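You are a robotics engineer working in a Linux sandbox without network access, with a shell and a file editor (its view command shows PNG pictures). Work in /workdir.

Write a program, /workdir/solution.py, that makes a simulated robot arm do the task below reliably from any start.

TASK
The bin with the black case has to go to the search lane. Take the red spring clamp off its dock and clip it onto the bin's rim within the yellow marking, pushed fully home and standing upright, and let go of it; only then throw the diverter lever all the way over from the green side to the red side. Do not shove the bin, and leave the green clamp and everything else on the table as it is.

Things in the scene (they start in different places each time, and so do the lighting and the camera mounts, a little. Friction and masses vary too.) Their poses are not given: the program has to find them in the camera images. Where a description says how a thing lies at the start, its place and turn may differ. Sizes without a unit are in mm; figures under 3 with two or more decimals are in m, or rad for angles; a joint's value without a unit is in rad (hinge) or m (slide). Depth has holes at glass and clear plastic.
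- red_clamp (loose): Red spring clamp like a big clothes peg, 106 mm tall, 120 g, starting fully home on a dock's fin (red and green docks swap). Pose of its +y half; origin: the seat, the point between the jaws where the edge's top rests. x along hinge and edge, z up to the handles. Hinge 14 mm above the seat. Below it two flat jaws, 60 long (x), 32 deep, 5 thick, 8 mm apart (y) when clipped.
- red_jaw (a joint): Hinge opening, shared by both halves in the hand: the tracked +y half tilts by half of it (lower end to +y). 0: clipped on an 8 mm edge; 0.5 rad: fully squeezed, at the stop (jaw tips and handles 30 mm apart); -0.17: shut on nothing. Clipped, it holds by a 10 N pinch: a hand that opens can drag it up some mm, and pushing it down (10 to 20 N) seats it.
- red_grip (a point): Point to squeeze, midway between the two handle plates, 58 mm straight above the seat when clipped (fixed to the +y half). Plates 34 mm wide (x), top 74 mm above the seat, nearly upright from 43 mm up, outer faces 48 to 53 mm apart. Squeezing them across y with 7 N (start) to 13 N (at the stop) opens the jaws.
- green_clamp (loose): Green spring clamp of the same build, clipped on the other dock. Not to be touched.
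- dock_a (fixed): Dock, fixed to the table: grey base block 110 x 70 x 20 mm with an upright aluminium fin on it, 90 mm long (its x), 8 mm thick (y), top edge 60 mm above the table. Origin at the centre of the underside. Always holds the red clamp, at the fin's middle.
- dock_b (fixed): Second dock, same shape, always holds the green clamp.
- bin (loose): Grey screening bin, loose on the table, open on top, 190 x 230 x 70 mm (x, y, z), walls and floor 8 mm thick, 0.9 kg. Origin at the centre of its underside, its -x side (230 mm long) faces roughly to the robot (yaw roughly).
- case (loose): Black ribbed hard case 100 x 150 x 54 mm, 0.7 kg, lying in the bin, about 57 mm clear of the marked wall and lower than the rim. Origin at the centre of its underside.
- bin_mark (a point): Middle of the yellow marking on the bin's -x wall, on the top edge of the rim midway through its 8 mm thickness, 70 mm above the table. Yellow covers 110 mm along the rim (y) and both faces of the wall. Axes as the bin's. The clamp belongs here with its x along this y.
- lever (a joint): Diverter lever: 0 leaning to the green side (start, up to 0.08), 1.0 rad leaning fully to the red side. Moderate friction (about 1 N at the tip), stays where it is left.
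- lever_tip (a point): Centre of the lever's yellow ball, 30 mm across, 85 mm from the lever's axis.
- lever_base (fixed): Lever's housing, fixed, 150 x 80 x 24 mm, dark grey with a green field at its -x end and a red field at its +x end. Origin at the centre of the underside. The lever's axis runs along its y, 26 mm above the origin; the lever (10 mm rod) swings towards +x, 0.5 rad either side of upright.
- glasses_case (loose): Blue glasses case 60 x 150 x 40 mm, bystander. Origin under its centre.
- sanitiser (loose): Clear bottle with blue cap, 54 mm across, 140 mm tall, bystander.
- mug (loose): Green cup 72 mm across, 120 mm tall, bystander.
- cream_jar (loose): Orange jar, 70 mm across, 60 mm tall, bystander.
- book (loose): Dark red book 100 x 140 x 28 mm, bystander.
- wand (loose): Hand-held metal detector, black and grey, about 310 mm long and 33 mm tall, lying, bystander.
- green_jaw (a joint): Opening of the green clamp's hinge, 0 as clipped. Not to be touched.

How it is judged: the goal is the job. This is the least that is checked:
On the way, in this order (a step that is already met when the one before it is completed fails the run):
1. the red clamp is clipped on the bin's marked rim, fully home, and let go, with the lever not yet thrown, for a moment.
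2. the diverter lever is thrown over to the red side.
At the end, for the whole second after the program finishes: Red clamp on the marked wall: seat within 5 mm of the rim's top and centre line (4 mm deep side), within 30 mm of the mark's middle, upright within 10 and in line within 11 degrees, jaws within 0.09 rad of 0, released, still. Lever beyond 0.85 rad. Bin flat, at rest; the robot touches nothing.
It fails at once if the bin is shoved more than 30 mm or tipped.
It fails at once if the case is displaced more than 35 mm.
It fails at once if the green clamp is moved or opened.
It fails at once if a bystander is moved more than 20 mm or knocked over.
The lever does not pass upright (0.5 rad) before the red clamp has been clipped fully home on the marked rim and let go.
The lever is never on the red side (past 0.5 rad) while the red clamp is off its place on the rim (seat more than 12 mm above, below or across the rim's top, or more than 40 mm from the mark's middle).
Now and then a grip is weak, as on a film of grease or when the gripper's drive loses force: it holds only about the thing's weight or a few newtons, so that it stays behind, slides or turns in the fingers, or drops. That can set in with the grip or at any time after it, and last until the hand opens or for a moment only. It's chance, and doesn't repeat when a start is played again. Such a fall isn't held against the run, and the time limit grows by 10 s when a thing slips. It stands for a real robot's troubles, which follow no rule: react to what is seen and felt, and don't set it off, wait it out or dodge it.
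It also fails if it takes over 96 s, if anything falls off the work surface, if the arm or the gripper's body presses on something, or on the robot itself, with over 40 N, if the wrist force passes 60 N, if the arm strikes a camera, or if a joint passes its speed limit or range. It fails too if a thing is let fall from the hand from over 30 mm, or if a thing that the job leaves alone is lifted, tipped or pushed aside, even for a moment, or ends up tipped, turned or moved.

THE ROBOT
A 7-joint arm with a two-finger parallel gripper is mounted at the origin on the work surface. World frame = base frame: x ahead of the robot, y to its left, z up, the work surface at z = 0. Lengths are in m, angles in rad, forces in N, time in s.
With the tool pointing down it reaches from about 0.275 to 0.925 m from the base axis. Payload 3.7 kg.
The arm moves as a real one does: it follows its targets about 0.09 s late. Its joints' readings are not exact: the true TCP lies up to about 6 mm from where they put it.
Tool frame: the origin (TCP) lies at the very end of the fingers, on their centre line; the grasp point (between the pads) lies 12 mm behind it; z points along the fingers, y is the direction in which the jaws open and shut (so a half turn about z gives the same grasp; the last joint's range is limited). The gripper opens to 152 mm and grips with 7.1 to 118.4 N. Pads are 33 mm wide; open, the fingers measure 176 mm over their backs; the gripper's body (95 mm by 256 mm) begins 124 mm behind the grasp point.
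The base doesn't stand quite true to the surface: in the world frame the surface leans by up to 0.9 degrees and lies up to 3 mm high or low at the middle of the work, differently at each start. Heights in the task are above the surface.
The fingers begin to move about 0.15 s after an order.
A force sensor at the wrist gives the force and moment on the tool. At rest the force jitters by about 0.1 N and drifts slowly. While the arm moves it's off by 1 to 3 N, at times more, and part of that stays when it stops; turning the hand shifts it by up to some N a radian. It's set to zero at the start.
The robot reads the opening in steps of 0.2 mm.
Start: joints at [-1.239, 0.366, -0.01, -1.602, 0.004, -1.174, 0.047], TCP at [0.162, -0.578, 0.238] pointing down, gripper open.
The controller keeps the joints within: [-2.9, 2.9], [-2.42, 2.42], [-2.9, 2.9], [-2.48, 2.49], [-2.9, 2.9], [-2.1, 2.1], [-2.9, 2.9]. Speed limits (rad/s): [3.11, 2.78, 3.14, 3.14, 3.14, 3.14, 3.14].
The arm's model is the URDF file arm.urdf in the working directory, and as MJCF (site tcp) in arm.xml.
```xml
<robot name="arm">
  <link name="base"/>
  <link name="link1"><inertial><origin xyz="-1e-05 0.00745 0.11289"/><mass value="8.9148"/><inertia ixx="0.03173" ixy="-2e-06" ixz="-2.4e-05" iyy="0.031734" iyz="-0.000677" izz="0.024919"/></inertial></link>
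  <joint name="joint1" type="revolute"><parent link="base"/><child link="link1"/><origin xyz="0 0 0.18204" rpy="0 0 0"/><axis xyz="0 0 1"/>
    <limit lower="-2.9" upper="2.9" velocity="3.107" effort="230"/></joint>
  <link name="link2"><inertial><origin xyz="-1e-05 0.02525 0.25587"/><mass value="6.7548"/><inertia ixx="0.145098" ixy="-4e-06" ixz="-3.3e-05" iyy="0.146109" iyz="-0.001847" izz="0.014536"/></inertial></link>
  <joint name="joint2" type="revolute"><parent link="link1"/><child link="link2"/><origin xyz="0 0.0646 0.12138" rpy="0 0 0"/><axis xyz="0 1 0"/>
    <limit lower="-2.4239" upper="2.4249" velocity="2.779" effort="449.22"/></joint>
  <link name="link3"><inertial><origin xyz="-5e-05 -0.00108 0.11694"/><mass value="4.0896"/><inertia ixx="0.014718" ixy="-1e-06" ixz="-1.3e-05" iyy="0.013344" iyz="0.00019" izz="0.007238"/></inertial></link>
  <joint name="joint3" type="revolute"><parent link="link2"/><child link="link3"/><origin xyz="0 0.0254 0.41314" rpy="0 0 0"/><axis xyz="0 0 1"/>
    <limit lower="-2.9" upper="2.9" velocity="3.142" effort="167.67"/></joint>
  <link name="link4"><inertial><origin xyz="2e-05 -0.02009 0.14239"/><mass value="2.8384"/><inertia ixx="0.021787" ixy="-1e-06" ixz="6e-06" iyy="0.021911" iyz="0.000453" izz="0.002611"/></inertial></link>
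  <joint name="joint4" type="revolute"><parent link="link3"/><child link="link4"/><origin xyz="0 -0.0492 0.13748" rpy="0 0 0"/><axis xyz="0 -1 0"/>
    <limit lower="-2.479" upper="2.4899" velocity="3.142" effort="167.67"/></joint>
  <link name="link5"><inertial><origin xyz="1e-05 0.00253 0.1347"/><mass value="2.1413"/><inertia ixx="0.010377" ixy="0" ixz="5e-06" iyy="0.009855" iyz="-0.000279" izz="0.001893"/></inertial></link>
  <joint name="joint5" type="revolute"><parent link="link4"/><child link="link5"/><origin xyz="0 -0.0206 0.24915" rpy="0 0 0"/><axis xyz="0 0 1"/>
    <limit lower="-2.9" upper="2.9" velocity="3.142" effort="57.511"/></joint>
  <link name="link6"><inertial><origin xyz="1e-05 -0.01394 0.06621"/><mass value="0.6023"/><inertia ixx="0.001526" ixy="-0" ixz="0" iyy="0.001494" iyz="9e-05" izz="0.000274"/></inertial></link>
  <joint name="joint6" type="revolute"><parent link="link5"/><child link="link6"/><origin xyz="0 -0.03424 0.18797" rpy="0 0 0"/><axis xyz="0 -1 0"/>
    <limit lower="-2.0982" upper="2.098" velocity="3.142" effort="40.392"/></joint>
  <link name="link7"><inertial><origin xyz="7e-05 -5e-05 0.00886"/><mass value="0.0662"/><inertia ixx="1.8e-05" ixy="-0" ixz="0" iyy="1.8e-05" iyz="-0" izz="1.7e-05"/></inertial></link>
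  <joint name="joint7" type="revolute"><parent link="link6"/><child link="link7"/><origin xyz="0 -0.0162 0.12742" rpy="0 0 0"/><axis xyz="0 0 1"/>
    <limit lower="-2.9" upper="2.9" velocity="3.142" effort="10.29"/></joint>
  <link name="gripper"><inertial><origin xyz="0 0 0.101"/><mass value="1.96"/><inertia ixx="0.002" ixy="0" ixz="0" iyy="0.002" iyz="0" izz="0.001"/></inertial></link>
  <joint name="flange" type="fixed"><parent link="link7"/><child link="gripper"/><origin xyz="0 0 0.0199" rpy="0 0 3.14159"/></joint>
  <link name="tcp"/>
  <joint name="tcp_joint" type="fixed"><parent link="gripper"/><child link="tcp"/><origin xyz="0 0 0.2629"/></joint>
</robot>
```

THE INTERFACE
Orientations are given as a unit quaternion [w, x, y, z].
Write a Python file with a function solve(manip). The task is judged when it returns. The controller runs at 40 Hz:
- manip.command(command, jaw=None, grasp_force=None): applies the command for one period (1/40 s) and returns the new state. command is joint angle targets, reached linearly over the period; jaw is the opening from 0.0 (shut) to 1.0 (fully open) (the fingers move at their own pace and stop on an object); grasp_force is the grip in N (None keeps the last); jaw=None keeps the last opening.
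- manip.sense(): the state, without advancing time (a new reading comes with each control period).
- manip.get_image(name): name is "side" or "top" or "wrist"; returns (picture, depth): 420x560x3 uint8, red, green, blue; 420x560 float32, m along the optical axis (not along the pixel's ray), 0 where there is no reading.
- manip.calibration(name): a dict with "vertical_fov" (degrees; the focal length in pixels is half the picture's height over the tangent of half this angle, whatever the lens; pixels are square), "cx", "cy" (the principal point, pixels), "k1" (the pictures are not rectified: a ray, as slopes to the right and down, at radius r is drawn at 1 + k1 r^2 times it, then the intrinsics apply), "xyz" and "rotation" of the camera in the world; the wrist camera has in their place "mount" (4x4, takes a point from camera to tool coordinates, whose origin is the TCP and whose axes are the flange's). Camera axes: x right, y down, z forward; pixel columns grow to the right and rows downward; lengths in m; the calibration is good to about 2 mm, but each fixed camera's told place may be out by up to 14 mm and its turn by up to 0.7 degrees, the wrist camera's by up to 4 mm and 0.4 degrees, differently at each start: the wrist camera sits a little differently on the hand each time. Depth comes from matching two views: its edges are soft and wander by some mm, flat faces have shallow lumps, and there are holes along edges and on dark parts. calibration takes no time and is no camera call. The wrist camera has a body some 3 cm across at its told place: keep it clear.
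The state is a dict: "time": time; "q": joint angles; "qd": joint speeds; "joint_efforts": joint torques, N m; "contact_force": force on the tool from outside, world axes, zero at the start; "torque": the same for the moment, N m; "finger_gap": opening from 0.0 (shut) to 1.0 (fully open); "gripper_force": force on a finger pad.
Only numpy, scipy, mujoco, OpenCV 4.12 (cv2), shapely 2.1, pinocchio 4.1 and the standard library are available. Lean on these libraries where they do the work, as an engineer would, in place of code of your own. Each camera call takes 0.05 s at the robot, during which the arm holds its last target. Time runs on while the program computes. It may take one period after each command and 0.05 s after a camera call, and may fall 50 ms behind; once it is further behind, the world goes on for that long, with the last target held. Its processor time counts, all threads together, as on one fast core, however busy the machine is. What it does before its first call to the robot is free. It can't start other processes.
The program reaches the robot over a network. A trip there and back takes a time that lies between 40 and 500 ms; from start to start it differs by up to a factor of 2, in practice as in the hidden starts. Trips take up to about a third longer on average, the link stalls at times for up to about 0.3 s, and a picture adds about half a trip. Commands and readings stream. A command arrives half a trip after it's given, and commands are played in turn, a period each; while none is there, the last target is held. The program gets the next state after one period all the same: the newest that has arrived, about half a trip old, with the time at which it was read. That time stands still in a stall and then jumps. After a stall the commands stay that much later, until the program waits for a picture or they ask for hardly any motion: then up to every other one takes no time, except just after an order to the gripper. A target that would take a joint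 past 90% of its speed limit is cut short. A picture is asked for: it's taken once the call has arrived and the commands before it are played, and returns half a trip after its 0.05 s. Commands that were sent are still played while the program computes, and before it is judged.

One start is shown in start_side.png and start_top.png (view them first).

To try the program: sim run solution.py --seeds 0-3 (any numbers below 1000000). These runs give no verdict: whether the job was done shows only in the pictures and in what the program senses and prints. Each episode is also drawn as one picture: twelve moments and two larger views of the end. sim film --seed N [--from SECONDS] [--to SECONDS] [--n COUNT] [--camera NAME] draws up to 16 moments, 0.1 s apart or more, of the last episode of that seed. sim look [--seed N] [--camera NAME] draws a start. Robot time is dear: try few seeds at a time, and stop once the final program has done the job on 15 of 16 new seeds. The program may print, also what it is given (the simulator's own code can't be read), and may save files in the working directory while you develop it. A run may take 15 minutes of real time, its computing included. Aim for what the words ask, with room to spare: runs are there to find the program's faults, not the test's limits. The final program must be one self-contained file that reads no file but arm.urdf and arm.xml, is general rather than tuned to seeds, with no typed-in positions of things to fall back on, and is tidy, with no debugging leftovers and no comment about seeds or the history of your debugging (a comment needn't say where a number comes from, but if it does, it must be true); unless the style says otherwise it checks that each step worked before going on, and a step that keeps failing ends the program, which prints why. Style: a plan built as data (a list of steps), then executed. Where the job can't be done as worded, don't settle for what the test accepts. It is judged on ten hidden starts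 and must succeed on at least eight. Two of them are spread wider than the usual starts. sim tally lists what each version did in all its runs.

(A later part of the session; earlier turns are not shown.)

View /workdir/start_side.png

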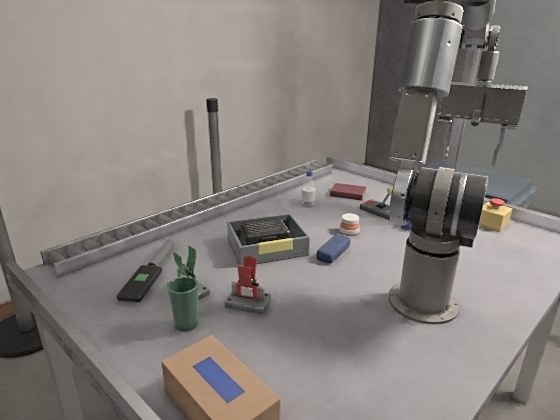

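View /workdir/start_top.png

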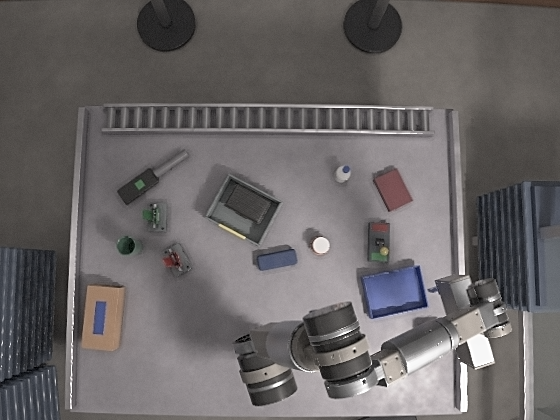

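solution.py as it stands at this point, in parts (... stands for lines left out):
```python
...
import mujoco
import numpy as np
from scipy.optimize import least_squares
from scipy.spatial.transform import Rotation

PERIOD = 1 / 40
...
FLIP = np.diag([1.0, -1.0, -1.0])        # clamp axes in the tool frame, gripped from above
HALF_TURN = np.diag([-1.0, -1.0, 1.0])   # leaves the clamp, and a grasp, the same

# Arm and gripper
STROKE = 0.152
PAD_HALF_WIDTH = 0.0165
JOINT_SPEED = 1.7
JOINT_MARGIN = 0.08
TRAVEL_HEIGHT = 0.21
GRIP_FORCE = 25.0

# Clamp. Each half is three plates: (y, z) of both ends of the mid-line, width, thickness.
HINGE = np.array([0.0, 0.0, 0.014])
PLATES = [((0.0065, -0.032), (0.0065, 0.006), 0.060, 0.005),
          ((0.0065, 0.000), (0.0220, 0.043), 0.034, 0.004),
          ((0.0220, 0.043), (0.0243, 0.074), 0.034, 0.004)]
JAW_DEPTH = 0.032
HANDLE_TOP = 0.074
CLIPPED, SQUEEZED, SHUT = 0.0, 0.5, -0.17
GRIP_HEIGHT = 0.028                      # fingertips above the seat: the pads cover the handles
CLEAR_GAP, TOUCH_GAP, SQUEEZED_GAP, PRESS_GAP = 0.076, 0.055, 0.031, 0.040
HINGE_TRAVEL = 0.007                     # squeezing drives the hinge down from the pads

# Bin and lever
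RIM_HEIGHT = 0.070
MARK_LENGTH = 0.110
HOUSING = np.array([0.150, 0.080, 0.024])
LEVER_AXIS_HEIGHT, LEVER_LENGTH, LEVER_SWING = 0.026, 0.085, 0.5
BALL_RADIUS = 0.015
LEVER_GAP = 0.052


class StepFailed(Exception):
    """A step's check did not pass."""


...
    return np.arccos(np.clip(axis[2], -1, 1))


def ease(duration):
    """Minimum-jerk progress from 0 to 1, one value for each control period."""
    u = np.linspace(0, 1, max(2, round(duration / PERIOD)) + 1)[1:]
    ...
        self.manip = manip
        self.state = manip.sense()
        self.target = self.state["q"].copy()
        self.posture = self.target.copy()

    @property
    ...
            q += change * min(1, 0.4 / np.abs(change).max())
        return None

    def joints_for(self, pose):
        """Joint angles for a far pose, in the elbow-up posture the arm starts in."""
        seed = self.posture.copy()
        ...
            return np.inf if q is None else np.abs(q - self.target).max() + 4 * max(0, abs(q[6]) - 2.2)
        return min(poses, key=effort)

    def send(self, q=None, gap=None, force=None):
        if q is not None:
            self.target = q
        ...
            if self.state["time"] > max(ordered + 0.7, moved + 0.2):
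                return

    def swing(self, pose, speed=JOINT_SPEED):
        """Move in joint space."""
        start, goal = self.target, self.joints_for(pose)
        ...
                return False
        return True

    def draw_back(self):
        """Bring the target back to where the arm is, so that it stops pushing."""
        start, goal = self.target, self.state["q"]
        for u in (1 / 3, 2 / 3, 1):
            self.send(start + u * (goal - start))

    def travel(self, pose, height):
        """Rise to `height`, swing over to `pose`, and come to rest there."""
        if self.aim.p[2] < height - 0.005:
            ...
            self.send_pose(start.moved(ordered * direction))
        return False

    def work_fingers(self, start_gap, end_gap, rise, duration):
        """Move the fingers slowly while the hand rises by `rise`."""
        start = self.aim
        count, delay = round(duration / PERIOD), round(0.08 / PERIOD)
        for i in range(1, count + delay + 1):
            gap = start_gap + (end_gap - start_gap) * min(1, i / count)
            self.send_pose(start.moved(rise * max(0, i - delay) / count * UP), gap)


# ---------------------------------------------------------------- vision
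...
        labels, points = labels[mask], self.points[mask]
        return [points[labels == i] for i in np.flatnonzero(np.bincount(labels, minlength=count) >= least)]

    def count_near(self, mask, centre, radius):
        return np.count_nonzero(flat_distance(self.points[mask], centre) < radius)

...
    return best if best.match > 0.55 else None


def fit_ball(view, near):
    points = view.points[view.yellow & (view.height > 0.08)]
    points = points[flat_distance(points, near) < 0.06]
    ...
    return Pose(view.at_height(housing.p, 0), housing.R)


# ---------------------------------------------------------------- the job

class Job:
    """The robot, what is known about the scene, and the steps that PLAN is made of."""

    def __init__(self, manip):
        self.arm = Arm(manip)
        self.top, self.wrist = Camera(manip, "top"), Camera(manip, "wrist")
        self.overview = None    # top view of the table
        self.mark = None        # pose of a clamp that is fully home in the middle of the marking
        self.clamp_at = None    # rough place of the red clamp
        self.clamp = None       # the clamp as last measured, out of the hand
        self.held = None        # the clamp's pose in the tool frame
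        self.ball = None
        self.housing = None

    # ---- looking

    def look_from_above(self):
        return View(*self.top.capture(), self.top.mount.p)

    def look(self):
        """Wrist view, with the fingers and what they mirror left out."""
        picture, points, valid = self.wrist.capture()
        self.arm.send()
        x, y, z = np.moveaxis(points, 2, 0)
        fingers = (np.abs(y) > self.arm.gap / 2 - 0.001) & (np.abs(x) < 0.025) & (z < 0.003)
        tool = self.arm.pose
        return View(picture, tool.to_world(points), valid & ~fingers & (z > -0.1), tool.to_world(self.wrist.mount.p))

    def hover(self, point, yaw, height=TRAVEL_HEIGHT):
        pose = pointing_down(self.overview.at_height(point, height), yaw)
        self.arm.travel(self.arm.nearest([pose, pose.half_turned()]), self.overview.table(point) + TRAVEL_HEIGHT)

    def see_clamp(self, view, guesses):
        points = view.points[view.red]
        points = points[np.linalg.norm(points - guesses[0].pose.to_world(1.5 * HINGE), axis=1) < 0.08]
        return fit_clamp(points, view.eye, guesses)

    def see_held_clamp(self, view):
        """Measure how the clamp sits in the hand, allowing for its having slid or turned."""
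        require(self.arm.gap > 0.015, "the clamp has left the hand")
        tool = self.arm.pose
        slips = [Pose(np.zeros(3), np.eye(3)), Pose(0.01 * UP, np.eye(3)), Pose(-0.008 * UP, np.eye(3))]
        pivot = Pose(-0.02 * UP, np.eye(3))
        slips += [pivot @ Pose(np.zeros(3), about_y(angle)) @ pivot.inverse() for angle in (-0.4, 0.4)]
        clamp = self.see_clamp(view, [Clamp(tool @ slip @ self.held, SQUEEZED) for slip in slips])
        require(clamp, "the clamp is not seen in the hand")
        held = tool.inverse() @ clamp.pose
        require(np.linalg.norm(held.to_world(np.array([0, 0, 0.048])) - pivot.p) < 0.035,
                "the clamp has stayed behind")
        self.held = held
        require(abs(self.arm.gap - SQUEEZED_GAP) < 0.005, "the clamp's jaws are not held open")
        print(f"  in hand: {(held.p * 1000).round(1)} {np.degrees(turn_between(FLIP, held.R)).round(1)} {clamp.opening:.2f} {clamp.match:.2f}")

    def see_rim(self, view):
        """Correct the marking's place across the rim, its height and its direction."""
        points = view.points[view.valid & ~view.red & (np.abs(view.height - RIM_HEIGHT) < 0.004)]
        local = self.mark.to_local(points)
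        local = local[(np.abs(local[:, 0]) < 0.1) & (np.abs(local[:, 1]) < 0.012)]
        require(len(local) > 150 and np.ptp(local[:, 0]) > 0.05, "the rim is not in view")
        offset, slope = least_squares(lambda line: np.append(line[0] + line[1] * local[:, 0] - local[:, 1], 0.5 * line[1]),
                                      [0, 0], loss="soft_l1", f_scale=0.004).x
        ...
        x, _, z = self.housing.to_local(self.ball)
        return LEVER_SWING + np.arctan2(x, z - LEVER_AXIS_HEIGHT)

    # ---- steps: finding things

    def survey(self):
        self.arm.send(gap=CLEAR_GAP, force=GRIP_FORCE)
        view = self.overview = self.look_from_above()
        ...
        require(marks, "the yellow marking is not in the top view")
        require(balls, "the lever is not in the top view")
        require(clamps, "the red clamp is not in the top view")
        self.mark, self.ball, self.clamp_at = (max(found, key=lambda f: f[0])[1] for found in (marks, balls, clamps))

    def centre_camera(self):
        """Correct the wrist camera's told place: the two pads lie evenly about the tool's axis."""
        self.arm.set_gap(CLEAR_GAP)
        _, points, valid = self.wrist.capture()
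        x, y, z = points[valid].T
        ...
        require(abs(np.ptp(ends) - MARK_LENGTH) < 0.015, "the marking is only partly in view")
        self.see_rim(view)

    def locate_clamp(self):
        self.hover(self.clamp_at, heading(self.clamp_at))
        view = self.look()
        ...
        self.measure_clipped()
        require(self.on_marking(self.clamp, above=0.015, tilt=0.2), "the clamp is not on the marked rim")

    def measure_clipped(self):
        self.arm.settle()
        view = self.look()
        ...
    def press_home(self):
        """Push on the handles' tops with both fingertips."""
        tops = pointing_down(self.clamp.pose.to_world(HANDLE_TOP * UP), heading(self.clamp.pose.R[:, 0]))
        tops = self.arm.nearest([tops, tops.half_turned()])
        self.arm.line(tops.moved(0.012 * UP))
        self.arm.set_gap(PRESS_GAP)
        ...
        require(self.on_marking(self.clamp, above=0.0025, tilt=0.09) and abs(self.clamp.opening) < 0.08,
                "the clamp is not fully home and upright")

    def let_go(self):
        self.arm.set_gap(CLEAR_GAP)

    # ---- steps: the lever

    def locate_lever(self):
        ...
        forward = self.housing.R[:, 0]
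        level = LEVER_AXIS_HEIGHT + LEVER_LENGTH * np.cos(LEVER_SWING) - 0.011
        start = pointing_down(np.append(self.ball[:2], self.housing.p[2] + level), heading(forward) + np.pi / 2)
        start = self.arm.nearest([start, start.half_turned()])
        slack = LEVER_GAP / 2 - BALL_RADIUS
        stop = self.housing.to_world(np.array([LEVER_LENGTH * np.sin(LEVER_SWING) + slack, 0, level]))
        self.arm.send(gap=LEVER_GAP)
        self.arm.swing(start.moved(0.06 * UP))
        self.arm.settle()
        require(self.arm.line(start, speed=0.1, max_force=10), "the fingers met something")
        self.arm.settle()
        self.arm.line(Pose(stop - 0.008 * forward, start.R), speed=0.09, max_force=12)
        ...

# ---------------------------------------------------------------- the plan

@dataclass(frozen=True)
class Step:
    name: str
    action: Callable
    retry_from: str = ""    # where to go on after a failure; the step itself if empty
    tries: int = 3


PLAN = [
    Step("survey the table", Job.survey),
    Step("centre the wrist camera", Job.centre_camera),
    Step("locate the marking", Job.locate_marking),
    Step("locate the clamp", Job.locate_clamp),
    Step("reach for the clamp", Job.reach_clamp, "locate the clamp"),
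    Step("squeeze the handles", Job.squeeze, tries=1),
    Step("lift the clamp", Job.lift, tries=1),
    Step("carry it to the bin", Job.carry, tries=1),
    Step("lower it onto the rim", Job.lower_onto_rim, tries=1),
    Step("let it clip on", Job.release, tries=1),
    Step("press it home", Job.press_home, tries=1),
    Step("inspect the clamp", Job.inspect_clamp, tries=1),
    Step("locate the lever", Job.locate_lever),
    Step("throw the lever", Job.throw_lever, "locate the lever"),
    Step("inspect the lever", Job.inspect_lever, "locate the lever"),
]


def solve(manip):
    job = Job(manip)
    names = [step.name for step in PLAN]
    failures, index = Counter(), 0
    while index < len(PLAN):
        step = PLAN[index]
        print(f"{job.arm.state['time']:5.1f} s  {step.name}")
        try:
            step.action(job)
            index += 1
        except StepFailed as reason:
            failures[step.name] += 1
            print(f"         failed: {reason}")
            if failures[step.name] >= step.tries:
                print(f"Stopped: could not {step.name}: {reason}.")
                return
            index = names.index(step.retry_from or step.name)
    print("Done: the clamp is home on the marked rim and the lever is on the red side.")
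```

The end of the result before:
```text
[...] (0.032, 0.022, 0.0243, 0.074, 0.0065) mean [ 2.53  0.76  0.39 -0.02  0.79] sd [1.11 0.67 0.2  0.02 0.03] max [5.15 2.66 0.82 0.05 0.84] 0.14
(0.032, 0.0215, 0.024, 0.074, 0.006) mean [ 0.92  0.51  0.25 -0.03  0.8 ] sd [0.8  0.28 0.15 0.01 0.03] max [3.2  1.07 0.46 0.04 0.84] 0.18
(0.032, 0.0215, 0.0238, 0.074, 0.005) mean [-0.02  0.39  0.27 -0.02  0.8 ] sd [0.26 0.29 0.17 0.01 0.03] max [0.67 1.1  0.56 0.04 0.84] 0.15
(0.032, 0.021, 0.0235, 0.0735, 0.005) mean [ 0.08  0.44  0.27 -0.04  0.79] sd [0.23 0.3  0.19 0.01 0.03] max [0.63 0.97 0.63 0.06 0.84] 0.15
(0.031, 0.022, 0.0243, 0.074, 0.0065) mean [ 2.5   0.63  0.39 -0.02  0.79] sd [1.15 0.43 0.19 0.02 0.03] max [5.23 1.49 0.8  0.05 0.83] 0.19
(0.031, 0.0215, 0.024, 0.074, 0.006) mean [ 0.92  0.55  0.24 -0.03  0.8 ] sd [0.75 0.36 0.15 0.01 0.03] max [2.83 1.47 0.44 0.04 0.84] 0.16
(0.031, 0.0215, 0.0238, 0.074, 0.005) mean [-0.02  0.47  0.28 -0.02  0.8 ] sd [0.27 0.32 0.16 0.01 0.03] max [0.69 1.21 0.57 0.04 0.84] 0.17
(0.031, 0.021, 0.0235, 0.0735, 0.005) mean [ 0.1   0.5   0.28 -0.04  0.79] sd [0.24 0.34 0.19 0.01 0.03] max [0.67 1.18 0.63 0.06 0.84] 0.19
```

```bash
cd /workdir; cat > ed.py <<'E'
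import re
s=open('solution.py').read()
def rep(a,b):
    global s
    assert s.count(a)==1,(s.count(a),a); s=s.replace(a,b)
def between(a,b,new):
    global s
    i=s.index(a); j=s.index(b,i); s=s[:i]+new+s[j:]
rep("from scipy.spatial.transform","from scipy.spatial import cKDTree\nfrom scipy.spatial.transform")
between("# Arm and gripper","# Bin and lever",'''# Arm and gripper
STROKE = 0.152
PAD_HALF_WIDTH = 0.0165
FINGER_THICKNESS = 0.012
PAD_MIDDLE = 0.02                        # behind the fingertips
WRIST_LENGTH = 0.41                      # from the fingertips to the sixth joint
# Boxes in the tool frame, margins included, as (centre, half size): body, camera, wrist.
HAND_BOXES = np.array([[(0, 0, -0.195), (0.062, 0.143, 0.075)],
                       [(0.075, 0, -0.243), (0.035, 0.035, 0.035)],
                       [(0, 0, -0.37), (0.08, 0.08, 0.11)]])
JOINT_SPEED = 1.7
JOINT_MARGIN = 0.08
TRAVEL_HEIGHT = 0.225
GRIP_FORCE = 25.0

# Clamp. Each half is three plates: (y, z) of both ends of the mid-line, width, thickness.
HINGE = np.array([0.0, 0.0, 0.014])
PLATES = [((0.0065, -0.032), (0.0065, 0.006), 0.060, 0.005),
          ((0.0050, 0.000), (0.0215, 0.043), 0.032, 0.004),
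          ((0.0215, 0.043), (0.0238, 0.074), 0.032, 0.004)]
MIDDLE = np.array([0.0, 0.0, 0.025])
GRIP_POINT = np.array([0.0, 0.0, 0.044])  # where the middle of the pads goes
JAW_DEPTH, HANDLE_TOP, HANDLE_WIDTH = 0.032, 0.074, 0.034
SHUT, CLIPPED, SQUEEZED = -0.17, 0.0, 0.5                # hinge openings
SHUT_GAP, CLIPPED_GAP, SQUEEZED_GAP = 0.063, 0.053, 0.031  # and the widths over the handles
CLEAR_GAP, EDGEWISE_GAP, PRESS_GAP = 0.076, 0.056, 0.040
EMPTY_GAP = 0.015
# Squeezing drives the hinge down from the pads, and letting go draws it up: the hand follows.
SQUEEZE_RISE, RELEASE_DROP = 0.011, 0.005

''')
rep('''def ease(duration):''','''def untilted(tool):
    """The tool pose turned the shortest way to point straight down."""
    axis = np.cross(-tool.R[:, 2], UP)
    return Pose(tool.p, turn(axis * lean(-tool.R[:, 2]) / (np.linalg.norm(axis) + 1e-12)) @ tool.R)


def either_way(pose):
    return [pose, pose.half_turned()]


def ease(duration):''')
between("    def joints_for(self, pose):","    def send(self",'''    def path(self, q, pose):
        """Joint angles along the straight line from `q` to a tool pose; None if there are none."""
        start, path = self.forward(q), [q]
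        shift, twist = pose.p - start.p, turn_between(start.R, pose.R)
        count = 1 + int(np.linalg.norm(shift) / 0.01 + np.linalg.norm(twist) / 0.08)
        for u in np.arange(1, count + 1) / count:
            path.append(self.inverse(Pose(start.p + u * shift, turn(u * twist) @ start.R), path[-1]))
            if path[-1] is None or np.abs(path[-1] - path[-2]).max() > 0.45:
                return None
        return np.array(path)

    def joints_for(self, pose):
        """Joint angles for a far pose, in the elbow-up posture the arm starts in; None if out of reach."""
        upright, seed = untilted(pose), self.home.copy()
        seed[0] = heading(pose.p)
        seed[6] = (seed[0] - heading(upright.R[:, 0]) + np.pi) % (2 * np.pi) - np.pi
        q = self.inverse(upright, seed)
        path = None if q is None else self.path(q, pose)
        return None if path is None else path[-1]

    def effort(self, pose):
        """Joint motion needed to reach a pose, with a penalty near the last joint's limits."""
        q = self.joints_for(pose)
        return np.inf if q is None else np.abs(q - self.target).max() + 4 * max(0, abs(q[6]) - 2.2)

    def aligned(self, poses):
        """The one of several tool poses that is turned least from the present one."""
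        now = self.aim.R
        return min(poses, key=lambda pose: np.linalg.norm(turn_between(now, pose.R)))

''')
rep("self.posture = self.target.copy()","self.home = self.target.copy()")
between("    def swing(self","    def draw_back",'''    def swing(self, goal):
        """Move in joint space."""
        require(goal is not None, "the place is out of reach")
        start = self.target
        for u in ease(max(0.6, 1.875 * np.abs(goal - start).max() / JOINT_SPEED)):
            self.send(start + u * (goal - start))

    def line(self, pose, speed=0.25, max_force=np.inf):
        """Move straight. Returns False, drawing back, if more than `max_force` resists."""
        path, rest = self.path(self.target, pose), self.state["contact_force"]
        require(path is not None, "the arm cannot follow the path")
        knots = np.linspace(0, 1, len(path))
        joint_travel = np.abs(np.diff(path, axis=0)).max() * (len(path) - 1)
        duration = 1.875 * max(np.linalg.norm(pose.p - self.aim.p) / speed, joint_travel / JOINT_SPEED)
        for u in ease(max(0.35, duration)):
            self.send(np.array([np.interp(u, knots, joint) for joint in path.T]))
            if np.linalg.norm(self.state["contact_force"] - rest) > max_force:
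                self.draw_back()
                return False
        return True

''')
between("    def travel(self","    def feel(",'''    def rise(self, level):
        """Go up to a level where the hand is free to move, and point it down there."""
        if self.aim.p[2] < level - 0.005:
            self.line(self.aim.moved((level - self.aim.p[2]) * UP), speed=0.35)
        if lean(-self.aim.R[:, 2]) > 0.1:
            self.line(untilted(self.aim))

    def travel(self, pose, level):
        """Go to `pose` from above, crossing over at `level`, and come to rest."""
        self.rise(level)
        above = pose.moved(max(0, level - pose.p[2]) * UP)
        self.swing(self.joints_for(untilted(above)))
        if lean(-pose.R[:, 2]) > 0.1:
            self.line(above)
        self.line(pose)
        self.settle()

''')
between("    def work_fingers","# ------",'''    def work_fingers(self, start_gap, end_gap, rise, duration):
        """Move the fingers slowly while the hand rises by `rise`."""
        start, count = self.aim, round(duration / PERIOD)
        for u in np.arange(1, count + 1) / count:
            self.send_pose(start.moved(u * rise * UP), start_gap + u * (end_gap - start_gap))


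''')
rep('''    def count_near(''','''    def obstacles(self, clamp_at):
        """Points on the things that stand on the table, without the red clamp."""
        own = cv2.dilate((self.red & (flat_distance(self.points, clamp_at) < 0.09)).astype(np.uint8), np.ones((7, 7)))
        return self.points[self.valid & (self.height > 0.012) & (self.height < 0.16) & (own == 0)]

    def count_near(''')
rep('''def fit_ball(''','''def resting_guesses(points, pitches, rolls, yaws):
    """Clamps centred on `points`, tipped about y by `pitches` or about x by `rolls`."""
    low, high = np.percentile(points, [2, 98], axis=0)
    tips = [about_y(pitch) for pitch in pitches] + [about_x(roll) for roll in rolls]
    turns = [about_z(yaw) @ tip for tip in tips for yaw in yaws]
    middle = (low + high) / 2
    return [Clamp(Pose(middle - R @ (MIDDLE + 0.015 * R[2, 2] * UP), R), SHUT / 2) for R in turns]


def grasp_on_handles(angle, edgewise=False):
    """Tool pose in the clamp's frame, tipped by `angle` about the line the fingers close along."""
    axes = about_z(edgewise * np.pi / 2) @ about_y(angle)
    return Pose(GRIP_POINT, axes) @ Pose(-PAD_MIDDLE * UP, FLIP)


def fit_ball(''')
between("# ---------------------------------------------------------------- the job","    def see_rim",'''# ---------------------------------------------------------------- the job

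class Job:
    """The robot, what is known about the scene, and the steps that PLAN is made of."""

    def __init__(self, manip):
        self.arm = Arm(manip)
        self.top, self.wrist = Camera(manip, "top"), Camera(manip, "wrist")
        self.overview = None    # first top view of the table
        self.other_red = None   # its red pixels that are not the clamp
        self.obstacles = None   # points on everything but the clamp
        self.mark = None        # pose of a clamp that is fully home in the middle of the marking
        self.clamp_at = None    # rough place of the red clamp; None when it is lost
        self.clamp = None       # the clamp as last measured out of the hand
        self.close_up = None    # the wrist view that it was located in
        self.held = None        # the clamp's pose in the tool frame; None with an empty hand
        self.on_rim = False
        self.ball = None
        self.housing = None

    # ---- looking

    def look_from_above(self):
        return View(*self.top.capture(), self.top.mount.p)

    def look(self):
        """Wrist view, with the fingers and what they mirror left out."""
        picture, points, valid = self.wrist.capture()
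        self.arm.send()
        x, y, z = np.moveaxis(points, 2, 0)
        outside_pads = np.abs(y) - self.arm.gap / 2
        fingers = (outside_pads > -0.001) & (outside_pads < 0.03) & (np.abs(x) < 0.025) & (z < 0.003)
        tool = self.arm.pose
        return View(picture, tool.to_world(points), valid & ~fingers & (z > -0.1), tool.to_world(self.wrist.mount.p))

    def see_clamp(self, view, guesses):
        points = view.points[view.red]
        points = points[np.linalg.norm(points - guesses[0].pose.to_world(MIDDLE), axis=1) < 0.085]
        return fit_clamp(points, view.eye, guesses)

    def see_held_clamp(self, view):
        """Measure how the clamp sits between the fingers, allowing for its having slid or turned."""
        require(self.arm.gap > EMPTY_GAP, "the clamp has left the hand")
        tool, pivot = self.arm.pose, Pose(-PAD_MIDDLE * UP, np.eye(3))
        slips = [Pose(slide * UP, np.eye(3)) for slide in (0, -0.008, 0.01, 0.025)]
        slips += [pivot @ Pose(np.zeros(3), about_y(angle)) @ pivot.inverse() for angle in (-0.9, -0.4, 0.4, 0.9)]
        opening = np.interp(self.arm.gap, [SQUEEZED_GAP, CLIPPED_GAP, SHUT_GAP], [SQUEEZED, CLIPPED, SHUT])
        if abs(self.held.R[1, 0]) > 0.7:
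            opening = SHUT
        clamp = self.see_clamp(view, [Clamp(tool @ slip @ self.held, opening) for slip in slips])
        require(clamp, "the clamp is not seen in the hand")
        self.held = tool.inverse() @ clamp.pose
        print(f"  in hand: {(self.held.p * 1000).round(1)} {np.degrees(turn_between(FLIP, self.held.R)).round(1)} {clamp.opening:.2f} {clamp.match:.2f} gap {self.arm.gap:.4f}")

    def check_squeezed(self, view):
        self.see_held_clamp(view)
        require(np.linalg.norm(self.held.to_world(GRIP_POINT) + PAD_MIDDLE * UP) < 0.035,
                "the clamp is not between the pads")
        require(abs(self.arm.gap - SQUEEZED_GAP) < 0.007, "the clamp's jaws are not held open")

''')
between("    # ---- steps: finding things","    def survey",'''    # ---- moving

    def level(self, point):
        return self.overview.table(point) + TRAVEL_HEIGHT

    def travel(self, pose):
        self.arm.travel(pose, self.level(pose.p))

    def hover(self, point, yaw):
        pose = pointing_down(np.append(point[:2], self.level(point)), yaw)
        self.travel(min(either_way(pose), key=self.arm.effort))

    def hand_fits(self, tool):
        """Whether the hand's body is clear of the table, the things on it and the arm's base."""
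        local = tool.to_local(self.obstacles)
        for centre, half_size in HAND_BOXES:
            lowest = tool.to_world(centre)[2] - np.abs(tool.R[2]) @ half_size
            if lowest < self.overview.table(tool.p) + 0.01 or np.all(np.abs(local - centre) < half_size, axis=1).sum() > 2:
                return False
        return np.linalg.norm(tool.to_world(-WRIST_LENGTH * UP)[:2]) > 0.26

    def easiest(self, tools):
        """The tool pose that fits and takes the least motion; None if none does."""
        efforts = [self.arm.effort(tool) if self.hand_fits(tool) else np.inf for tool in tools]
        return tools[np.argmin(efforts)] if np.isfinite(min(efforts)) else None

    def off_table(self, tool):
        """The tool pose drawn back until the fingertips are clear of the table."""
        corner = np.abs(tool.R[2, :2]) @ [PAD_HALF_WIDTH, CLEAR_GAP / 2 + FINGER_THICKNESS]
        short = self.close_up.table(tool.p) + 0.006 - (tool.p[2] - corner)
        return tool.moved(max(0, short) * UP)

    def choose_grasp(self, gap, edgewise, goals):
        """The least tilted grasp (tool in the clamp's frame) that fits both here and at one of `goals`."""
        def tilt(grasp):
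            return max(lean(-(self.clamp.pose @ grasp).R[:, 2]) / 0.8, lean(-grasp.R[:, 2]) / 1.1)

        nearby = self.close_up.obstacles(self.clamp.pose.p)
        nearby = nearby[flat_distance(nearby, self.clamp.pose.p) < 0.2]
        nearby = nearby[np.linalg.norm(nearby - self.clamp.pose.to_world(HINGE), axis=1) > 0.03]
        for grasp in sorted((grasp_on_handles(a, edgewise) for a in np.radians(np.arange(-90, 91, 10))), key=tilt):
            tool = self.off_table(self.clamp.pose @ grasp)
            x, y, z = np.abs(tool.to_local(nearby) + 0.1 * UP).T
            in_the_way = (x < PAD_HALF_WIDTH + 0.002) & (np.abs(y - (gap + FINGER_THICKNESS) / 2) < 0.008) & (z < 0.102)
            if lean(-tool.R[:, 2]) > 1.0 or in_the_way.sum() > 40:
                continue
            for option in sorted(either_way(tool), key=self.arm.effort):
                choice = self.clamp.pose.inverse() @ option
                if self.easiest([option]) and any(self.easiest([goal @ choice]) for goal in goals):
                    return choice
        return None

    def reach(self, grasp, gap):
        """Bring the open fingers around the handles, with a second look on the way in."""
        self.arm.send(gap=gap)
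        tool = self.off_table(self.clamp.pose @ grasp)
        self.travel(tool.moved(-0.07 * tool.R[:, 2]))
        self.close_up = self.look()
        clamp = self.see_clamp(self.close_up, [self.clamp])
        require(clamp, "the clamp is not under the hand")
        self.clamp = clamp
        tool = self.off_table(clamp.pose @ grasp)
        self.held = tool.inverse() @ clamp.pose
        require(self.arm.line(tool, speed=0.12, max_force=10), "the fingers met something")
        self.arm.settle()

    def back_out(self, distance):
        self.arm.line(self.arm.aim.moved(-distance * self.arm.aim.R[:, 2]), speed=0.15)

    def free_places(self):
        """Poses of the clamp standing on its jaws' tips on bare table, the roomiest places first."""
        grid = np.array([(r * np.cos(a), r * np.sin(a), 0)
                         for r in np.arange(0.34, 0.72, 0.03) for a in np.arange(-1.2, 1.21, 0.06)])
        room = cKDTree(self.obstacles[:, :2]).query(grid[:, :2], k=4)[0][:, -1]
        table = self.overview.points[self.overview.valid & (np.abs(self.overview.height) < 0.01)]
        on_table = cKDTree(table[::4, :2]).query(grid[:, :2])[0] < 0.02
        score = on_table * np.minimum(room, 0.13) - 0.05 * flat_distance(grid, self.arm.aim.p)
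        return [Pose(self.overview.at_height(grid[i], JAW_DEPTH), about_z(yaw))
                for i in np.argsort(-score)[:12:3] for yaw in np.arange(12) * np.pi / 6]

    def stand_on_table(self):
        """Set the held clamp upright on a bare part of the table and let go of it."""
        places = self.free_places()
        options = (self.easiest([place @ self.held.inverse() for place in places[i:i + 12]])
                   for i in range(0, len(places), 12))
        tool = next(filter(None, options), None)
        require(tool, "there is no room to put the clamp down")
        place = tool @ self.held
        self.clamp_at = None
        self.travel(tool.moved(0.03 * UP))
        if self.arm.gap > EMPTY_GAP:
            view = self.look()
            self.see_held_clamp(view)
            normal = np.append(-view.plane[:2], 1)
            place = Pose(view.at_height(place.p, JAW_DEPTH), turn(np.cross(UP, normal)) @ place.R)
            self.arm.line((place @ self.held.inverse()).moved(0.005 * UP), speed=0.06, max_force=10)
            self.arm.feel(-UP, 0.009, force=2.5)
            self.arm.work_fingers(self.arm.gap, self.arm.gap + 0.012, 0, 0.6)
            self.clamp_at = place.p
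        self.open_hand()

    def open_hand(self):
        self.arm.set_gap(CLEAR_GAP)
        require(self.arm.gap > CLEAR_GAP - 0.005, "the hand did not open")
        self.held = None
        self.back_out(0.065)

    # ---- steps: finding things

''')
rep('''for found in (marks, balls, clamps))
''','''for found in (marks, balls, clamps))
        other_red = view.red & (flat_distance(view.points, self.clamp_at) > 0.06)
        self.other_red = cv2.dilate(other_red.astype(np.uint8), np.ones((5, 5))) > 0
        self.obstacles = view.obstacles(self.clamp_at)
''')
between("    def locate_clamp","    def measure_clipped",'''    def search_for_clamp(self):
        """Take the arm out of the top camera's view and find red where there was none."""
        self.arm.rise(self.level(self.arm.aim.p))
        self.arm.swing(np.append(self.arm.home[:6], self.arm.target[6]))
        view = self.look_from_above()
        blobs = view.blobs(view.red & ~self.other_red & (view.height > -0.01) & (view.height < 0.16), 15)
        blobs = [blob for blob in blobs if view.count_near(view.yellow, np.median(blob, axis=0), 0.05) < 2 * len(blob)]
        require(blobs, "the red clamp is not in the top view")
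        self.clamp_at = np.median(max(blobs, key=len), axis=0)
        self.obstacles = view.obstacles(self.clamp_at)

    def locate_clamp(self):
        place, self.clamp_at = self.clamp_at, None
        self.hover(place, heading(place))
        view = self.close_up = self.look()
        blobs = view.blobs(view.red & (view.height > 0.003) & (flat_distance(view.points, place) < 0.11), 40)
        require(blobs, "the red clamp is not in the wrist view")
        points, yaws = np.vstack(blobs), np.arange(12) * np.pi / 6
        clamp = fit_clamp(points, view.eye, resting_guesses(points, [0], [], yaws[:6]))
        if not clamp or clamp.match < 0.72 or lean(clamp.pose.R[:, 2]) > 0.3:
            clamp = fit_clamp(points, view.eye, resting_guesses(points, [0.5, 1.75, np.pi], [1.3], yaws))
        require(clamp, "the red thing does not have the clamp's shape")
        self.clamp, self.clamp_at = clamp, clamp.pose.to_world(MIDDLE)
        self.on_rim = self.on_marking(clamp, above=0.015, tilt=0.08)
        print(f"  clamp {self.clamp.pose.p.round(4)} lean {np.degrees(lean(self.clamp.pose.R[:, 2])):.1f} {self.clamp.pose.R[2].round(2)} {self.clamp.opening:.2f} {self.clamp.match:.2f}")

    # ---- steps: moving the clamp

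    def lies_on_a_handle(self):
        """Whether one handle is underneath, where no finger can get at it."""
        return abs(self.clamp.pose.R[2, 1]) > 0.65

    def stand_clamp_up(self):
        """Take a fallen clamp by its handles' edges and stand it on its jaws."""
        grasp = self.choose_grasp(EDGEWISE_GAP, True, self.free_places())
        require(grasp, "there is no room to take hold of the fallen clamp")
        self.reach(grasp, EDGEWISE_GAP)
        self.arm.set_gap(0.0)
        require(abs(self.arm.gap - HANDLE_WIDTH) < 0.013, "the fingers missed the handles' edges")
        self.stand_on_table()

    def reach_clamp(self):
        grasp = self.choose_grasp(CLEAR_GAP, False, either_way(self.mark))
        require(grasp, "there is no room to take hold of the clamp")
        self.reach(grasp, CLEAR_GAP)

    def squeeze(self):
        width = np.interp(self.clamp.opening, [SHUT, CLIPPED], [SHUT_GAP, CLIPPED_GAP])
        self.arm.work_fingers(width + 0.006, SQUEEZED_GAP - 0.002, SQUEEZE_RISE, 1.1)
        self.arm.set_gap(0.0)
        require(abs(self.arm.gap - SQUEEZED_GAP) < 0.005, f"the fingers stopped {self.arm.gap * 1000:.0f} mm apart")

    def lift(self):
        require(self.arm.line(self.arm.aim.moved((JAW_DEPTH + 0.006) * UP), speed=0.1, max_force=35),
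                "the clamp is caught")
        self.arm.settle()
        self.check_squeezed(self.look())

    def carry(self):
        above = self.mark.moved((JAW_DEPTH + 0.015) * UP)
        tool = self.easiest([seat @ self.held.inverse() for seat in either_way(above)])
        require(tool, "the clamp has turned too far in the hand")
        self.clamp_at = None
        self.travel(tool)
        require(self.arm.gap > EMPTY_GAP, "the clamp has left the hand")
        self.clamp_at = self.mark.p

    def tool_over_rim(self, height):
        """The tool pose that puts the held clamp's seat `height` above the marking."""
        return self.arm.aligned([seat @ self.held.inverse() for seat in either_way(self.mark.moved(height * UP))])

    def line_up(self):
        view = self.look()
        self.check_squeezed(view)
        self.see_rim(view)
        self.arm.line(self.tool_over_rim(JAW_DEPTH + 0.008), speed=0.08)
        self.arm.settle()

    def lower_onto_rim(self):
        if not self.arm.line(self.tool_over_rim(0.004), speed=0.06, max_force=8):
            self.arm.line(self.tool_over_rim(JAW_DEPTH + 0.015), speed=0.1)
            self.arm.settle()
            raise StepFailed("the jaws met something")
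        self.arm.feel(-UP, 0.009, force=4)

    def release(self):
        self.clamp = Clamp(self.arm.pose @ self.held, CLIPPED)
        if self.arm.gap > EMPTY_GAP:
            self.arm.work_fingers(self.arm.gap, max(self.arm.gap, CLIPPED_GAP + 0.002), -RELEASE_DROP, 0.8)
        self.open_hand()
        self.on_rim = True

    def free_hand(self):
        """After a failed step, let go of the clamp where it is supported, or else put it down first."""
        if self.arm.gap > EMPTY_GAP and self.arm.state["gripper_force"] > 0.3:
            seat = (self.arm.pose @ self.held).p
            along, across, height = self.mark.to_local(seat)
            astride_rim = abs(along) < 0.1 and abs(across) < 0.012 and height < 0.02
            if not astride_rim and np.linalg.norm(seat - self.clamp.pose.p) > 0.022:
                return self.stand_on_table()
        return self.open_hand()

    def check_clipped(self):
        over = pointing_down(self.clamp.pose.p + (HANDLE_TOP + 0.02) * UP, heading(self.mark.R[:, 0]))
        if lean(-self.arm.aim.R[:, 2]) > 0.15 or flat_distance(self.arm.aim.p, over.p) > 0.02 or self.arm.aim.p[2] > over.p[2] + 0.03:
            self.travel(min(either_way(over), key=self.arm.effort))
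        self.measure_clipped()
        require(self.on_marking(self.clamp, above=0.015, tilt=0.2), "the clamp is not on the marked rim")

''')
rep("tops = self.arm.nearest([tops, tops.half_turned()])","tops = self.arm.aligned(either_way(tops))")
rep("force=16)","force=13)")
rep('''    def let_go(self):
        self.arm.set_gap(CLEAR_GAP)

''','')
rep("start = self.arm.nearest([start, start.half_turned()])","start = min(either_way(start), key=self.arm.effort)")
rep('''        self.arm.swing(start.moved(0.06 * UP))
        self.arm.settle()
''','''        self.travel(start.moved(0.05 * UP))
''')
between("@dataclass(frozen=True)","def solve",'''@dataclass(frozen=True)
class Step:
    name: str
    action: Callable                     # raises StepFailed if its check does not pass
    when: Callable = lambda job: True    # the step is skipped otherwise
    then: str = ""                       # where to go on after it; the next step if empty
    retry_from: str = ""                 # where to go on after a failure; the step itself if empty
    tries: int = 3


def off_rim(job):
    return not job.on_rim


REGRIP = "free the hand"
PLAN = [
    Step("survey the table", Job.survey),
    Step("centre the wrist camera", Job.centre_camera),
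    Step("locate the marking", Job.locate_marking),
    Step(REGRIP, Job.free_hand, when=lambda job: job.held is not None),
    Step("search for the clamp", Job.search_for_clamp, when=lambda job: job.clamp_at is None),
    Step("locate the clamp", Job.locate_clamp, retry_from=REGRIP, tries=4),
    Step("stand the clamp up", Job.stand_clamp_up, when=Job.lies_on_a_handle, then=REGRIP, retry_from=REGRIP),
    Step("reach for the clamp", Job.reach_clamp, when=off_rim, retry_from=REGRIP),
    Step("squeeze the handles", Job.squeeze, when=off_rim, retry_from=REGRIP),
    Step("lift the clamp", Job.lift, when=off_rim, retry_from=REGRIP),
    Step("carry it to the bin", Job.carry, when=off_rim, retry_from=REGRIP),
    Step("line it up over the rim", Job.line_up, when=off_rim, retry_from=REGRIP),
    Step("lower it onto the rim", Job.lower_onto_rim, when=off_rim, retry_from="line it up over the rim"),
    Step("let go of it", Job.release, when=off_rim, retry_from=REGRIP),
    Step("check that it is clipped on", Job.check_clipped, retry_from=REGRIP),
    Step("press it home", Job.press_home, retry_from=REGRIP),
    Step("inspect the clamp", Job.inspect_clamp, retry_from=REGRIP),
    Step("locate the lever", Job.locate_lever),
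    Step("throw the lever", Job.throw_lever, retry_from="locate the lever"),
    Step("inspect the lever", Job.inspect_lever, retry_from="locate the lever"),
]
TIME_LIMIT = 120.0


''')
s=s[:s.index("def solve")]+'''def solve(manip):
    job = Job(manip)
    names = [step.name for step in PLAN]
    failures, index = Counter(), 0
    while index < len(PLAN):
        step, now = PLAN[index], job.arm.state["time"]
        index += 1
        if not step.when(job):
            continue
        if now > TIME_LIMIT:
            print(f"Stopped: no time left to {step.name}.")
            return
        print(f"{now:5.1f} s  {step.name}")
        try:
            step.action(job)
            if step.then:
                index = names.index(step.then)
        except StepFailed as reason:
            failures[step.name] += 1
            print(f"         failed: {reason}")
            if failures[step.name] >= step.tries:
                print(f"Stopped: could not {step.name}: {reason}.")
                return
            index = names.index(step.retry_from or step.name)
    print("Done: the clamp is home on the marked rim and the lever is on the red side.")
'''
open('solution.py','w').write(s)
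E
python ed.py && cat solution.py tail.py > dev.py && sim run dev.py --seeds 1-4
```

```text
seed 1: ran (36.4 s, 0.69 s of it while the program computed)
  peaks (forces smoothed over 0.04 s; joint_speed as a share of its limit): {'wrist_N': 26.3, 'joint_speed': 0.54}
  printed:
    d/r_1610499.pk
      0.0 s  survey the table
      0.1 s  centre the wrist camera
      0.7 s  locate the marking
      rim: 0.1 0.0 dz 0.0
      2.9 s  locate the clamp
      misfit 450.6 -76.5 -9.6 lean 1.1 skew 30.6 open -0.02 match 0.80
      clamp [0.4548 0.354  0.0654] lean 1.1 [-0.01  0.01  1.  ] -0.02 0.80
      5.0 s  reach for the clamp
      8.4 s  squeeze the handles
     10.2 s  lift the clamp
      in hand: [ 3.1  0.2 28.8] [ 0.1 -0.5  0.1] 0.50 0.76 gap 0.0311
     11.4 s  carry it to the bin
     14.5 s  line it up over the rim
      in hand: [ 2.7  0.2 29.1] [ 0.1 -0.6  0.5] 0.49 0.81 gap 0.0311
      rim: -0.8 0.0 dz -0.7
     15.5 s  lower it onto the rim
     17.5 s  let go of it
     19.7 s  check that it is clipped on
      rim: -0.2 -0.1 dz 1.0
      misfit -0.5 -0.3 1.0 lean 0.9 skew 0.3 open -0.04 match 0.83
     20.4 s  press it home
     24.8 s  inspect the clamp
      rim: -0.0 0.2 dz 0.1
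      misfit 0.1 0.1 -0.3 lean 0.8 skew 0.3 open -0.04 match 0.80
     25.1 s  locate the lever
      lever 0.091 [-0.0339  0.      0.104 ]
     26.7 s  throw the lever
     33.7 s  inspect the lever
      lever 1.016 [0.0425 0.001  0.1008]
    Done: the clamp is home on the marked rim and the lever is on the red side.
seed 2: ran (37.43 s, 0.46 s of it while the program computed)
  peaks (forces smoothed over 0.04 s; joint_speed as a share of its limit): {'wrist_N': 22.94, 'joint_speed': 0.54}
  printed:
    d/r_1610499.pk
      0.0 s  survey the table
      0.0 s  centre the wrist camera
      0.7 s  locate the marking
      rim: 0.2 0.1 dz 0.1
      3.2 s  locate the clamp
      misfit 222.5 139.6 -7.9 lean 1.1 skew 63.8 open -0.01 match 0.77
      clamp [0.3875 0.2095 0.0655] lean 1.1 [-0.   -0.02  1.  ] -0.01 0.77
      5.6 s  reach for the clamp
      9.6 s  squeeze the handles
     11.5 s  lift the clamp
      in hand: [ 1.9 -3.4 29.5] [   0.7    7.9 -179.6] 0.47 0.82 gap 0.0311
     12.8 s  carry it to the bin
     15.0 s  line it up over the rim
      in hand: [ 1.6 -3.6 29.6] [   1.1    8.  -179.8] 0.47 0.82 gap 0.0311
      rim: 1.4 0.5 dz -0.7
     16.0 s  lower it onto the rim
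     18.3 s  let go of it
     20.5 s  check that it is clipped on
      rim: -0.6 -0.5 dz -0.4
      misfit 0.2 0.9 1.0 lean 0.6 skew 0.3 open -0.02 match 0.82
     21.1 s  press it home
     25.4 s  inspect the clamp
      rim: 0.2 -0.1 dz 0.3
      misfit -0.4 0.0 0.2 lean 0.3 skew 0.2 open -0.02 match 0.83
     25.8 s  locate the lever
      lever 0.009 [-0.0399 -0.0004  0.1008]
     27.5 s  throw the lever
     34.7 s  inspect the lever
      lever 0.986 [ 0.0402 -0.0036  0.1022]
    Done: the clamp is home on the marked rim and the lever is on the red side.
seed 3: ran (35.68 s, 0.35 s of it while the program computed)
  peaks (forces smoothed over 0.04 s; joint_speed as a share of its limit): {'wrist_N': 24.8, 'joint_speed': 0.55}
  printed:
    d/r_1610498.pk
      0.0 s  survey the table
      0.0 s  centre the wrist camera
      0.6 s  locate the marking
      rim: 0.1 0.0 dz -0.0
      3.0 s  locate the clamp
      misfit 322.9 -1.1 -5.1 lean 0.7 skew 13.2 open -0.03 match 0.78
      clamp [0.6648 0.2501 0.0683] lean 0.7 [ 0.01 -0.    1.  ] -0.03 0.78
      4.9 s  reach for the clamp
      8.2 s  squeeze the handles
     10.0 s  lift the clamp
      in hand: [ 2.9  0.7 28.1] [-0.7  0.   0.1] 0.48 0.79 gap 0.0311
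     11.1 s  carry it to the bin
     13.4 s  line it up over the rim
      in hand: [ 3.   0.8 27.9] [-0.7  0.2  0.5] 0.48 0.79 gap 0.0311
      rim: -0.5 -0.0 dz -0.1
     14.3 s  lower it onto the rim
     16.7 s  let go of it
     18.7 s  check that it is clipped on
      rim: -0.5 -0.1 dz 0.6
      misfit -0.7 -0.2 0.3 lean 0.6 skew 0.1 open -0.02 match 0.82
     19.1 s  press it home
     24.1 s  inspect the clamp
      rim: 0.7 0.1 dz -0.1
      misfit -1.2 -0.0 -0.3 lean 0.2 skew 0.3 open -0.03 match 0.82
     24.4 s  locate the lever
      lever 0.045 [-0.0371 -0.0015  0.1019]
     26.3 s  throw the lever
     33.0 s  inspect the lever
      lever 0.989 [0.0401 0.0003 0.1015]
    Done: the clamp is home on the marked rim and the lever is on the red side.
seed 4: ran (35.77 s, 0.5 s of it while the program computed)
  peaks (forces smoothed over 0.04 s; joint_speed as a share of its limit): {'wrist_N': 21.9, 'joint_speed': 0.54}
  printed:
    d/r_1610498.pk
      0.0 s  survey the table
      0.0 s  centre the wrist camera
      0.7 s  locate the marking
      rim: -0.2 -0.1 dz -0.1
      3.1 s  locate the clamp
      misfit 240.6 -41.0 -11.1 lean 1.1 skew 80.0 open -0.05 match 0.79
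      clamp [0.5543 0.2787 0.0648] lean 1.1 [-0.01  0.01  1.  ] -0.05 0.79
      5.5 s  reach for the clamp
      8.8 s  squeeze the handles
     10.7 s  lift the clamp
      in hand: [ 4.3 -1.9 28.6] [  1.6  -4.1 178.9] 0.49 0.79 gap 0.0309
     11.8 s  carry it to the bin
     14.3 s  line it up over the rim
      in hand: [ 4.5 -2.3 28.5] [  1.8  -4.8 179.3] 0.49 0.78 gap 0.0309
      rim: -0.6 -0.1 dz -0.6
     15.3 s  lower it onto the rim
     17.6 s  let go of it
     19.6 s  check that it is clipped on
      rim: -0.1 0.1 dz -0.1
      misfit 0.5 0.2 0.3 lean 0.7 skew 0.8 open -0.04 match 0.82
     20.1 s  press it home
     24.0 s  inspect the clamp
      rim: 0.0 -0.2 dz 0.1
      misfit 0.6 0.0 -0.6 lean 0.5 skew 0.4 open -0.03 match 0.81
     24.3 s  locate the lever
      lever 0.029 [-0.0383 -0.0003  0.1012]
     26.0 s  throw the lever
     33.0 s  inspect the lever
      lever 1.021 [ 0.0428 -0.0007  0.1006]
    Done: the clamp is home on the marked rim and the lever is on the red side.
seed 1 drawn, picture: /workdir/pics/film_15_1.png
seed 2 drawn, picture: /workdir/pics/film_15_2.png
seed 3 drawn, picture: /workdir/pics/film_15_3.png
seed 4 drawn, picture: /workdir/pics/film_15_4.png
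4 run
```

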